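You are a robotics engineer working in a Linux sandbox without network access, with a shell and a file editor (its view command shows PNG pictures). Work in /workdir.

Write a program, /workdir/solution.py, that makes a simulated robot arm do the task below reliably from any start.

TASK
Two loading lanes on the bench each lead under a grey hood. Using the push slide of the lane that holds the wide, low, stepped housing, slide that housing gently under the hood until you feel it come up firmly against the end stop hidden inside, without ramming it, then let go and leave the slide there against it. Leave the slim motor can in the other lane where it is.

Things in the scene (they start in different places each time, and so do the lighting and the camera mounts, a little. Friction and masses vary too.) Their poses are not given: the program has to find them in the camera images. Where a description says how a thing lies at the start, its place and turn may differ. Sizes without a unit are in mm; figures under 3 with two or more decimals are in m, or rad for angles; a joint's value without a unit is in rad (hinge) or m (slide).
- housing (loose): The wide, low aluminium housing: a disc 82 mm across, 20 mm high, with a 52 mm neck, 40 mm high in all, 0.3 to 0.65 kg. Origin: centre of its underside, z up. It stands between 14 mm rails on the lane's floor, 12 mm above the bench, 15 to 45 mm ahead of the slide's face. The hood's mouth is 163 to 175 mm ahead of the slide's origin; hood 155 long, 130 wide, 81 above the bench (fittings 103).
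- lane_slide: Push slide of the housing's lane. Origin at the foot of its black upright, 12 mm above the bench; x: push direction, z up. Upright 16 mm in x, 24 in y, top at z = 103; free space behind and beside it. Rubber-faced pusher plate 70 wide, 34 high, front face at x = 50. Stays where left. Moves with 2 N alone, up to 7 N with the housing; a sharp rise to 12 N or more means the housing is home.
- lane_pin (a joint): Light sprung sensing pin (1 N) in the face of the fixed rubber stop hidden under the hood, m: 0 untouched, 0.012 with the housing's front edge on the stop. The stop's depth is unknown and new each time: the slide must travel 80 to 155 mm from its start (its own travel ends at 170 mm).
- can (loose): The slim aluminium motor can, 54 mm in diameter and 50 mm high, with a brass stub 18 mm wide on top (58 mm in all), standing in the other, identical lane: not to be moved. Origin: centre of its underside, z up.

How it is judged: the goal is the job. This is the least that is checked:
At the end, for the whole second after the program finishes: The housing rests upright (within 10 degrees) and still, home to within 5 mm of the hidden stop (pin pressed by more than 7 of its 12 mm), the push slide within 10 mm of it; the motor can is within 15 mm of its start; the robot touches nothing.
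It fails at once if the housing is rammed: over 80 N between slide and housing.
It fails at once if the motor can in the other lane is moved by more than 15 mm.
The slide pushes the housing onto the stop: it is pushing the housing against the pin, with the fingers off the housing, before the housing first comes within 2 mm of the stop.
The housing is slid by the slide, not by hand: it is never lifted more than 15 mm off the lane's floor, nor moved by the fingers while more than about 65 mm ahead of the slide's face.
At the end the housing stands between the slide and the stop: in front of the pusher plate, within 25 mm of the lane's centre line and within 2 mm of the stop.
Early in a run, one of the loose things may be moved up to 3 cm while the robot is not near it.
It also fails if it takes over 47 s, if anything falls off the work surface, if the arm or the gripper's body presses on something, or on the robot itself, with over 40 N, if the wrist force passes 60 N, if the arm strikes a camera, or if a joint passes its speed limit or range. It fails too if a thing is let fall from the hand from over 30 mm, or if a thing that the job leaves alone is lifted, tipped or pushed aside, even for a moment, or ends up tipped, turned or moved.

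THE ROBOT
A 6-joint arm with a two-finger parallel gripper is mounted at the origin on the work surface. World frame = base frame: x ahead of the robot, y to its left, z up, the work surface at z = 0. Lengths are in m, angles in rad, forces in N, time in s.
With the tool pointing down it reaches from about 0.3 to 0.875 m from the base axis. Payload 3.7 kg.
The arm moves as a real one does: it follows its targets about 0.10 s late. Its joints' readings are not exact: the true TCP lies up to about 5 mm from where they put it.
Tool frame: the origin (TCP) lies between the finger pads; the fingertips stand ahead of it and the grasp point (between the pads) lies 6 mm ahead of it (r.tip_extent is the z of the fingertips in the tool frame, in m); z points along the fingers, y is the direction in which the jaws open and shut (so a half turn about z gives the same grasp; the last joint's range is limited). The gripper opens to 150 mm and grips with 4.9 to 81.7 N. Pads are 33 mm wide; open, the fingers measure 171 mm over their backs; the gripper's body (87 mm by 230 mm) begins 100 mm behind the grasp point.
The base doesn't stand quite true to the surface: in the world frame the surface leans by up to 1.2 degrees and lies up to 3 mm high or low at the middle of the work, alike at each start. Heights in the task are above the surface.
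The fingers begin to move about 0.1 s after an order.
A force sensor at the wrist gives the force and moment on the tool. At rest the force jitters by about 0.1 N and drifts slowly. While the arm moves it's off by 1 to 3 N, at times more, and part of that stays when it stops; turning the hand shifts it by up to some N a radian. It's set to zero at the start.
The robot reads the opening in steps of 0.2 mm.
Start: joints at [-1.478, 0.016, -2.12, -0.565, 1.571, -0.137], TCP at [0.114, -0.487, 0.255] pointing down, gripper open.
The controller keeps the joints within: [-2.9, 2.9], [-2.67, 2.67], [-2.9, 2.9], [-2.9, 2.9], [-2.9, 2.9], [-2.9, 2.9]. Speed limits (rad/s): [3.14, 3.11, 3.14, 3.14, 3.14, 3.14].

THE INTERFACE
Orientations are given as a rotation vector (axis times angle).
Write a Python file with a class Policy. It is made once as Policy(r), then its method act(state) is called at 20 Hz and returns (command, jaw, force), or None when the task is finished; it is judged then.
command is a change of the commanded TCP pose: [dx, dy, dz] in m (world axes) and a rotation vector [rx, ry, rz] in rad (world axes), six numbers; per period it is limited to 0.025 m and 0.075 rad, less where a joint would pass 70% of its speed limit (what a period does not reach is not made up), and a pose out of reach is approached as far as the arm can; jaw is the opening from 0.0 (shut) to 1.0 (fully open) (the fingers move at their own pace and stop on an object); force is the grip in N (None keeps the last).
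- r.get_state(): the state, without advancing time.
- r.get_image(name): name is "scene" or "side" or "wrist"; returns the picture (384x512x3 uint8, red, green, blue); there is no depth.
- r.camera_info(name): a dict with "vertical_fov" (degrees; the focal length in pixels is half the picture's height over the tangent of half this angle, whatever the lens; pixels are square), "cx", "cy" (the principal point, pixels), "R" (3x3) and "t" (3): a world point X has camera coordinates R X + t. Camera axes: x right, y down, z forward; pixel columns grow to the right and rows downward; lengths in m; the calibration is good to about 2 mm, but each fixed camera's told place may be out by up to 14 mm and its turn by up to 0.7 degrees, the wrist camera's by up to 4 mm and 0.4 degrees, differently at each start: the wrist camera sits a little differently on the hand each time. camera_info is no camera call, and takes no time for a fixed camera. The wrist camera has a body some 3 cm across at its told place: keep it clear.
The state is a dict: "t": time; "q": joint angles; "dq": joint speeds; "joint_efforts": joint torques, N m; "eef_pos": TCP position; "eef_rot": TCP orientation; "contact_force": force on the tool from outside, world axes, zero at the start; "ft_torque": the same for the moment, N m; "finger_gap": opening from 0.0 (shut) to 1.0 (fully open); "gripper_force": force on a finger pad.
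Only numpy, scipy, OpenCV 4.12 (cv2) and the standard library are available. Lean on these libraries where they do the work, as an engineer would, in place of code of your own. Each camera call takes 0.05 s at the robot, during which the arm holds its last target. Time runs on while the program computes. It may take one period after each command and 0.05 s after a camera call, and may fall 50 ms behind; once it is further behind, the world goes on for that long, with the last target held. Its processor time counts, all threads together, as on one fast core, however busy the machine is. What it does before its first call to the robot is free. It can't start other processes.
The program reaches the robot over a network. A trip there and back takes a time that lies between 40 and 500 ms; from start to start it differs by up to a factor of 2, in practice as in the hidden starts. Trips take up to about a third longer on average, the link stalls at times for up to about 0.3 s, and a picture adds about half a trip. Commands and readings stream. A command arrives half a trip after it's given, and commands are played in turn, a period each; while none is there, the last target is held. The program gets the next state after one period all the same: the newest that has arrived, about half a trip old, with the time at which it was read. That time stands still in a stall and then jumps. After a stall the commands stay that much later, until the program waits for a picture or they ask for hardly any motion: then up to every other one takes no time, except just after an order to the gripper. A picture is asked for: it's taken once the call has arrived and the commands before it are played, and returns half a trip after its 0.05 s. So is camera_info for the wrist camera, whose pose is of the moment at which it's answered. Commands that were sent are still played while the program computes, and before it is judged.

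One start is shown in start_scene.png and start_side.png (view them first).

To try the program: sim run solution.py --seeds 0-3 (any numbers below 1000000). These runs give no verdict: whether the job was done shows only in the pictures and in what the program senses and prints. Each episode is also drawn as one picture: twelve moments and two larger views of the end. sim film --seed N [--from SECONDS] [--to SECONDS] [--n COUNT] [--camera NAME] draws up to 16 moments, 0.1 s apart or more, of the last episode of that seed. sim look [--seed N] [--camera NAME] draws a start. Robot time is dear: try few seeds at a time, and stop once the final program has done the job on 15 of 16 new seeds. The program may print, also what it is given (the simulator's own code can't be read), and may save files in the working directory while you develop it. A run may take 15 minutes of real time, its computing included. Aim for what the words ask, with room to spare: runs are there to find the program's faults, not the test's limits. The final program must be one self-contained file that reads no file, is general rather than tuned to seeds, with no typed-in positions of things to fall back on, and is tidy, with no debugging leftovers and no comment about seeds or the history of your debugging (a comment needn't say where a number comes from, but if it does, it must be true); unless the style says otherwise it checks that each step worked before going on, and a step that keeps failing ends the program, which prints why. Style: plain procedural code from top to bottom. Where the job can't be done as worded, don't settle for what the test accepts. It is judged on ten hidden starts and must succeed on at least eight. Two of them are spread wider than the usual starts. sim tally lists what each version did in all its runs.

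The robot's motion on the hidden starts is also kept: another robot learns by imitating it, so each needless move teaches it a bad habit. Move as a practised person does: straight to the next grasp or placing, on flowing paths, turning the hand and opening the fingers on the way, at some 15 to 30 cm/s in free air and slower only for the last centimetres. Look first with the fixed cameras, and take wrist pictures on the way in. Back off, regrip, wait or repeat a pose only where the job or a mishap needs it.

View /workdir/start_scene.png

View /workdir/start_side.png

```bash
cd /workdir; ls -la; sim --help; sim run --help; sim look --help; sim film --help; nproc; python3 -V
```

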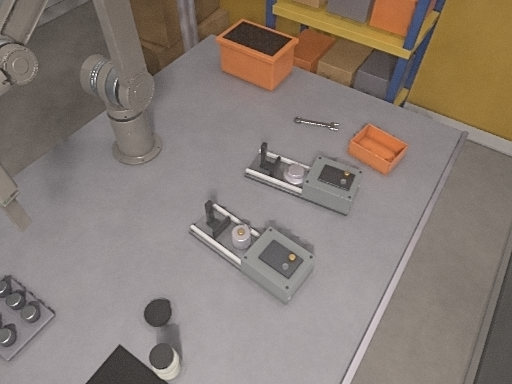

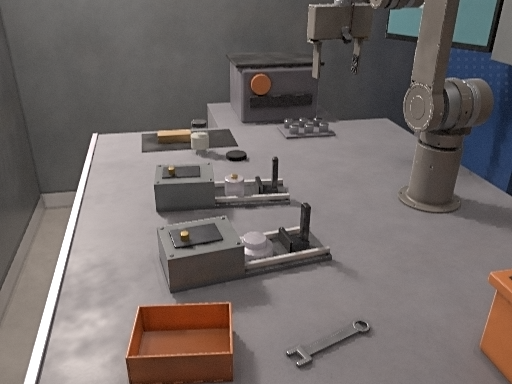

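```text
total 536
drwxr-xr-x  3 agent agent   4096 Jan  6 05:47 .
drwxr-xr-x 23 root  root    4096 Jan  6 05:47 ..
drwxr-xr-x  2 agent agent   4096 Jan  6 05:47 pics
-rw-r--r--  1 agent agent 278051 Jan  1  1970 start_scene.png
-rw-r--r--  1 agent agent 254481 Jan  1  1970 start_side.png
usage: sim [-h] {run,look,film,tally} ...

positional arguments:
  {run,look,film,tally}

options:
  -h, --help            show this help message and exit
usage: sim run [-h] [--seeds SEEDS] [--film] program

positional arguments:
  program

options:
  -h, --help     show this help message and exit
  --seeds SEEDS
  --film
usage: sim look [-h] [--seed SEED] [--camera CAMERA]

options:
  -h, --help       show this help message and exit
  --seed SEED
  --camera CAMERA
usage: sim film [-h] [--seed SEED] [--from START] [--to STOP] [--n N]
                [--camera CAMERA]

options:
  -h, --help       show this help message and exit
  --seed SEED
  --from START
  --to STOP
  --n N
  --camera CAMERA
4
Python 3.13.15
```

```bash
cd /workdir; for s in 0 1 2; do sim look --seed $s; done; sim look --seed 0 --camera wrist; ls -la pics; sim tally; python3 -c "import cv2,scipy,numpy;print(cv2.__version__,scipy.__version__,numpy.__version__)"; pip list 2>/dev/null
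```

```text
picture: /workdir/pics/look_1.png
picture: /workdir/pics/look_2.png
picture: /workdir/pics/look_3.png
picture: /workdir/pics/look_4.png
total 1116
drwxr-xr-x 2 agent agent   4096 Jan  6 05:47 .
drwxr-xr-x 3 agent agent   4096 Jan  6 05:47 ..
-rw-r--r-- 1 agent agent 289493 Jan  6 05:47 look_1.png
-rw-r--r-- 1 agent agent 289076 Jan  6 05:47 look_2.png
-rw-r--r-- 1 agent agent 288568 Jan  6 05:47 look_3.png
-rw-r--r-- 1 agent agent 259950 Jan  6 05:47 look_4.png
no runs yet
4.12.0 1.16.1 2.3.5
```

View /workdir/pics/look_1.png

View /workdir/pics/look_2.png

View /workdir/pics/look_3.png

View /workdir/pics/look_4.png

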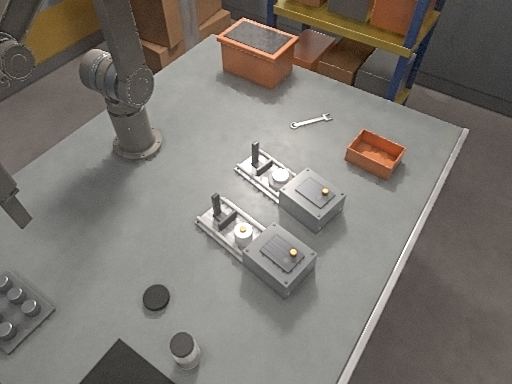

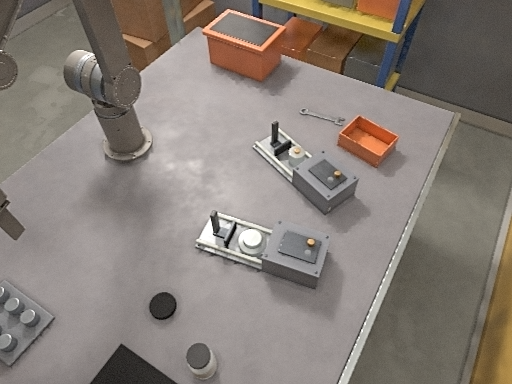

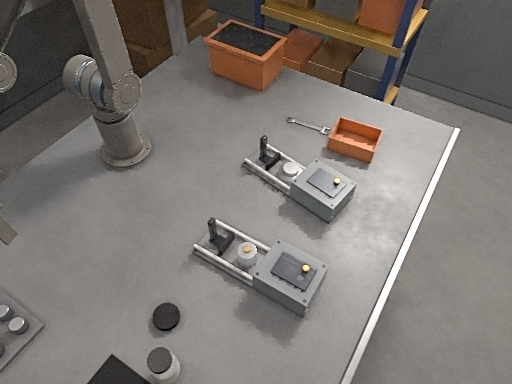

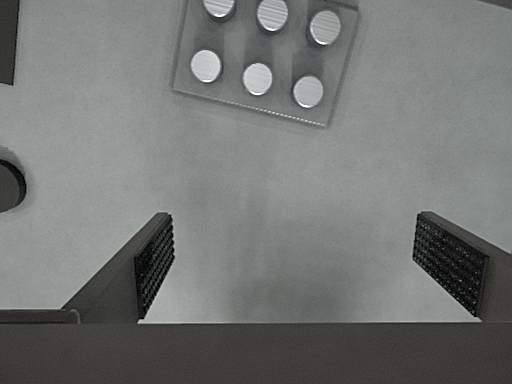

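```bash
cd /workdir; mkdir -p data; cat > probe.py <<'E'
import numpy as np, pickle, time, os
class Policy:
    def __init__(s,r):
        s.r=r
    def act(s,st):
        r=s.r; d={'st':st,'tip':r.tip_extent}
        for n in('scene','side','wrist'):
            d[n]=r.get_image(n); d[n+'_i']=r.camera_info(n); print(n,r.get_state()['t'],d[n+'_i'])
        print(st,r.tip_extent,[a for a in dir(r) if a[0]!='_'])
        k=len([f for f in os.listdir('/workdir/data') if f.startswith('p')])
        pickle.dump(d,open('/workdir/data/p%d_%d.pkl'%(k,int(abs(d['scene_i']['t'][0])*1e6)),'wb'))
        return None
E
sim run probe.py --seeds 0-3; ls data
```

```text
seed 0: ran (2.39 s)
  peaks (forces smoothed over 0.04 s; joint_speed as a share of its limit): {'wrist_N': 0.03, 'joint_speed': 0.0}
  printed:
    scene 0.225 {'vertical_fov': 53.806740559933246, 'cx': 257.1413375468179, 'cy': 194.64329374425185, 'R': array([[ 0.83147932,  0.55530418,  0.01671557],
           [ 0.44886058, -0.65375913, -0.6091988 ],
           [-0.32736268,  0.51403916, -0.79284135]]), 't': array([-0.42928185, -0.17367521,  1.3703407 ])}
    side 0.5333 {'vertical_fov': 45.02899417197635, 'cx': 260.4915776605673, 'cy': 197.1405365752137, 'R': array([[-0.98048356,  0.19585878, -0.01706826],
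           [ 0.10502986,  0.44843468, -0.88762327],
           [-0.16619482, -0.8720927 , -0.46025385]]), 't': array([ 0.49617444, -0.03209421,  1.2831939 ])}
    wrist 1.0083 {'vertical_fov': 57.963355242085406, 'cx': 253.07483324918027, 'cy': 191.80398703037997, 'R': array([[-9.73865469e-01, -2.27125122e-01, -4.76973991e-04],
           [-2.20911964e-01,  9.46732701e-01,  2.34297027e-01],
           [-5.27631739e-02,  2.28279153e-01, -9.72164943e-01]]), 't': array([0.02441431, 0.45680442, 0.56859658])}
    {'t': 0.0, 'q': array([-1.47779806,  0.01640548, -2.11961811, -0.5642707 ,  1.57080955,
           -0.13681043]), 'dq': array([ 1.31241994e-03, -7.27314068e-04, -2.21317540e-03, -2.56612824e-04,
           -2.13378679e-03, -5.93388932e-06]), 'joint_efforts': array([-2.82129543e-01, -1.74309313e+01,  1.82185836e+01, -4.77266916e+00,
           -2.93725546e-02,  2.75089761e-03]), 'eef_pos': array([ 0.11390116, -0.48668379,  0.2551735 ]), 'eef_rot': array([-2.46093596e+00,  1.95166560e+00,  1.02371508e-03]), 'contact_force': array([0., 0., 0.]), 'ft_torque': array([-4.44335531e-05, -6.25194288e-04,  3.78186527e-04]), 'gripper_force': 0.0, 'finger_gap': 0.99968} 0.017 ['PlanningError', 'camera_info', 'get_image', 'get_state', 'tip_extent']
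seed 1: ran (1.98 s)
  peaks (forces smoothed over 0.04 s; joint_speed as a share of its limit): {'wrist_N': 0.03, 'joint_speed': 0.0}
  printed:
    scene 0.1417 {'vertical_fov': 53.806740559933246, 'cx': 257.1413375468179, 'cy': 194.64329374425185, 'R': array([[ 0.85519883,  0.51826382,  0.00612939],
           [ 0.42541177, -0.69512794, -0.57950149],
           [-0.29607394,  0.49819651, -0.81494813]]), 't': array([-0.46267582, -0.18940261,  1.33409308])}
    side 0.3417 {'vertical_fov': 45.02899417197635, 'cx': 260.4915776605673, 'cy': 197.1405365752137, 'R': array([[-0.97266688,  0.23141126, -0.01918272],
           [ 0.1197816 ,  0.42925809, -0.89520381],
           [-0.19892591, -0.87303283, -0.44524393]]), 't': array([ 0.4720767 , -0.02139897,  1.29769004])}
    wrist 0.6333 {'vertical_fov': 57.963355242085406, 'cx': 253.07483324918027, 'cy': 191.80398703037997, 'R': array([[-9.73865521e-01, -2.27124899e-01, -4.76996858e-04],
           [-2.20911759e-01,  9.46732775e-01,  2.34296922e-01],
           [-5.27630762e-02,  2.28279068e-01, -9.72164968e-01]]), 't': array([0.02441152, 0.45680445, 0.56859544])}
    {'t': 0.0, 'q': array([-1.4777931 ,  0.01641003, -2.11962503, -0.56427563,  1.57081095,
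           -0.1367973 ]), 'dq': array([-0.00053817,  0.00057723, -0.00181848,  0.00074578,  0.00301584,
            0.00232909]), 'joint_efforts': array([-2.80467630e-01, -1.74409809e+01,  1.82223767e+01, -4.77153103e+00,
           -2.09038112e-02,  6.82213211e-03]), 'eef_pos': array([ 0.11390377, -0.48668139,  0.25516892]), 'eef_rot': array([-2.46092354e+00,  1.95167212e+00,  1.02922101e-03]), 'contact_force': array([0., 0., 0.]), 'ft_torque': array([0.00724636, 0.00483063, 0.00273051]), 'gripper_force': 0.0, 'finger_gap': 0.99968} 0.017 ['PlanningError', 'camera_info', 'get_image', 'get_state', 'tip_extent']
seed 2: ran (2.04 s)
  peaks (forces smoothed over 0.04 s; joint_speed as a share of its limit): {'wrist_N': 0.03, 'joint_speed': 0.0}
  printed:
    scene 0.1583 {'vertical_fov': 53.806740559933246, 'cx': 257.1413375468179, 'cy': 194.64329374425185, 'R': array([[ 0.84790512,  0.52947539,  0.02669679],
           [ 0.435482  , -0.66689622, -0.60465268],
           [-0.30234472,  0.52431407, -0.79604172]]), 't': array([-0.46027137, -0.14774799,  1.32002198])}
    side 0.375 {'vertical_fov': 45.02899417197635, 'cx': 260.4915776605673, 'cy': 197.1405365752137, 'R': array([[-0.9808408 ,  0.19469301, -0.00677968],
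           [ 0.09429089,  0.44399796, -0.89105277],
           [-0.17047158, -0.87462017, -0.45384909]]), 't': array([ 0.49310114, -0.01822584,  1.29959573])}
    wrist 0.6917 {'vertical_fov': 57.963355242085406, 'cx': 253.07483324918027, 'cy': 191.80398703037997, 'R': array([[-9.73865465e-01, -2.27125137e-01, -4.77084816e-04],
           [-2.20912009e-01,  9.46732712e-01,  2.34296939e-01],
           [-5.27630527e-02,  2.28279092e-01, -9.72164964e-01]]), 't': array([0.024416  , 0.45680903, 0.56859147])}
    {'t': 0.0, 'q': array([-1.47778642,  0.0164102 , -2.11962184, -0.56427116,  1.57080556,
           -0.13679332]), 'dq': array([-0.00087189, -0.0010936 ,  0.00216853,  0.00182271,  0.00171914,
           -0.00197369]), 'joint_efforts': array([-2.82102012e-01, -1.74477363e+01,  1.82182841e+01, -4.77282194e+00,
           -2.86771571e-02, -5.83507704e-03]), 'eef_pos': array([ 0.11390565, -0.48668098,  0.25516944]), 'eef_rot': array([-2.46092828e+00,  1.95167046e+00,  1.03693116e-03]), 'contact_force': array([0., 0., 0.]), 'ft_torque': array([-0.00011124,  0.00105274,  0.00079386]), 'gripper_force': 0.0, 'finger_gap': 0.99968} 0.017 ['PlanningError', 'camera_info', 'get_image', 'get_state', 'tip_extent']
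seed 3: ran (2.05 s)
  peaks (forces smoothed over 0.04 s; joint_speed as a share of its limit): {'wrist_N': 0.03, 'joint_speed': 0.0}
  printed:
    scene 0.1667 {'vertical_fov': 53.806740559933246, 'cx': 257.1413375468179, 'cy': 194.64329374425185, 'R': array([[ 0.83706916,  0.5469688 ,  0.01184705],
           [ 0.44670323, -0.67080221, -0.59201404],
           [-0.31586619,  0.50084881, -0.80584057]]), 't': array([-0.44428094, -0.17848293,  1.33496439])}
    side 0.375 {'vertical_fov': 45.02899417197635, 'cx': 260.4915776605673, 'cy': 197.1405365752137, 'R': array([[-0.9744062 ,  0.22442593, -0.01286713],
           [ 0.11370726,  0.44269666, -0.88943259],
           [-0.1939155 , -0.86813171, -0.45688523]]), 't': array([ 0.47264133, -0.04404793,  1.31433195])}
    wrist 0.7 {'vertical_fov': 57.963355242085406, 'cx': 253.07483324918027, 'cy': 191.80398703037997, 'R': array([[-9.73865465e-01, -2.27125137e-01, -4.77084816e-04],
           [-2.20912009e-01,  9.46732712e-01,  2.34296939e-01],
           [-5.27630527e-02,  2.28279092e-01, -9.72164964e-01]]), 't': array([0.02441536, 0.45680483, 0.5685965 ])}
    {'t': 0.0, 'q': array([-1.47779124,  0.01640931, -2.11962679, -0.56427172,  1.57081763,
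           -0.13679992]), 'dq': array([-0.00131261,  0.00144257,  0.00075962,  0.00235541, -0.00043106,
           -0.00134525]), 'joint_efforts': array([-2.88516323e-01, -1.74590862e+01,  1.82165576e+01, -4.76422395e+00,
           -2.50607113e-02, -1.41363855e-03]), 'eef_pos': array([ 0.11390624, -0.48667925,  0.25516759]), 'eef_rot': array([-2.46092149e+00,  1.95166151e+00,  1.02702128e-03]), 'contact_force': array([0., 0., 0.]), 'ft_torque': array([-0.00570465,  0.00089351,  0.0043488 ]), 'gripper_force': 0.0, 'finger_gap': 0.99968} 0.017 ['PlanningError', 'camera_info', 'get_image', 'get_state', 'tip_extent']
4 run
p0_462675.pkl
p1_429281.pkl
p2_460271.pkl
p3_444280.pkl
```

```bash
cd /workdir; cat > v.py <<'E'
import pickle,glob,cv2,numpy as np
rows=[]
for f in sorted(glob.glob('data/p*.pkl')):
    d=pickle.load(open(f,'rb'))
    a=cv2.resize(d['scene'][110:310,170:370],None,fx=4,fy=4,interpolation=cv2.INTER_CUBIC)
    b=cv2.resize(d['side'][120:320,130:370],None,fx=4,fy=4,interpolation=cv2.INTER_CUBIC)
    rows.append(np.hstack([a,b]))
    for n in('scene','side','wrist'):
        i=d[n+'_i'];print(n,-i['R'].T@i['t'])
cv2.imwrite('a.png',np.vstack(rows[:2])[...,::-1]);cv2.imwrite('b.png',np.vstack(rows[2:])[...,::-1])
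from scipy.spatial.transform import Rotation as R
T=R.from_rotvec(d['st']['eef_rot']).as_matrix();i=d['wrist_i']
print(T);print(T.T@(-i['R'].T@i['t']-d['st']['eef_pos']));print(T.T@i['R'].T)
E
python3 v.py
```

View /workdir/a.png

View /workdir/b.png

```text
scene [ 0.87124412 -0.55651143  0.98029349]
side [0.71988074 1.03286782 0.56768789]
wrist [ 0.15468786 -0.55672572  0.44575234]
scene [ 0.88349335 -0.57956853  0.98783574]
side [0.7031219  1.03627607 0.5705762 ]
wrist [ 0.15469078 -0.55672532  0.44575339]
scene [ 0.85370973 -0.54693632  0.97374412]
side [0.70691639 1.04874152 0.57692322]
wrist [ 0.15469313 -0.55672811  0.44574739]
scene [ 0.87329289 -0.54533426  0.97536747]
side [0.72042255 1.05444014 0.56740273]
wrist [ 0.15469183 -0.55672543  0.44575327]
[[ 2.27787620e-01 -9.73710838e-01 -6.86923941e-05]
 [-9.73710371e-01 -2.27787579e-01  9.65841405e-04]
 [-9.56097517e-04 -1.53120219e-04 -9.99999531e-01]]
[ 0.07731293 -0.02378691 -0.19065605]
[[-6.79939155e-04 -9.72388492e-01 -2.33367005e-01]
 [ 9.99999716e-01 -5.85410690e-04 -4.74327313e-04]
 [ 3.24614881e-04 -2.33367261e-01  9.72388614e-01]]
```

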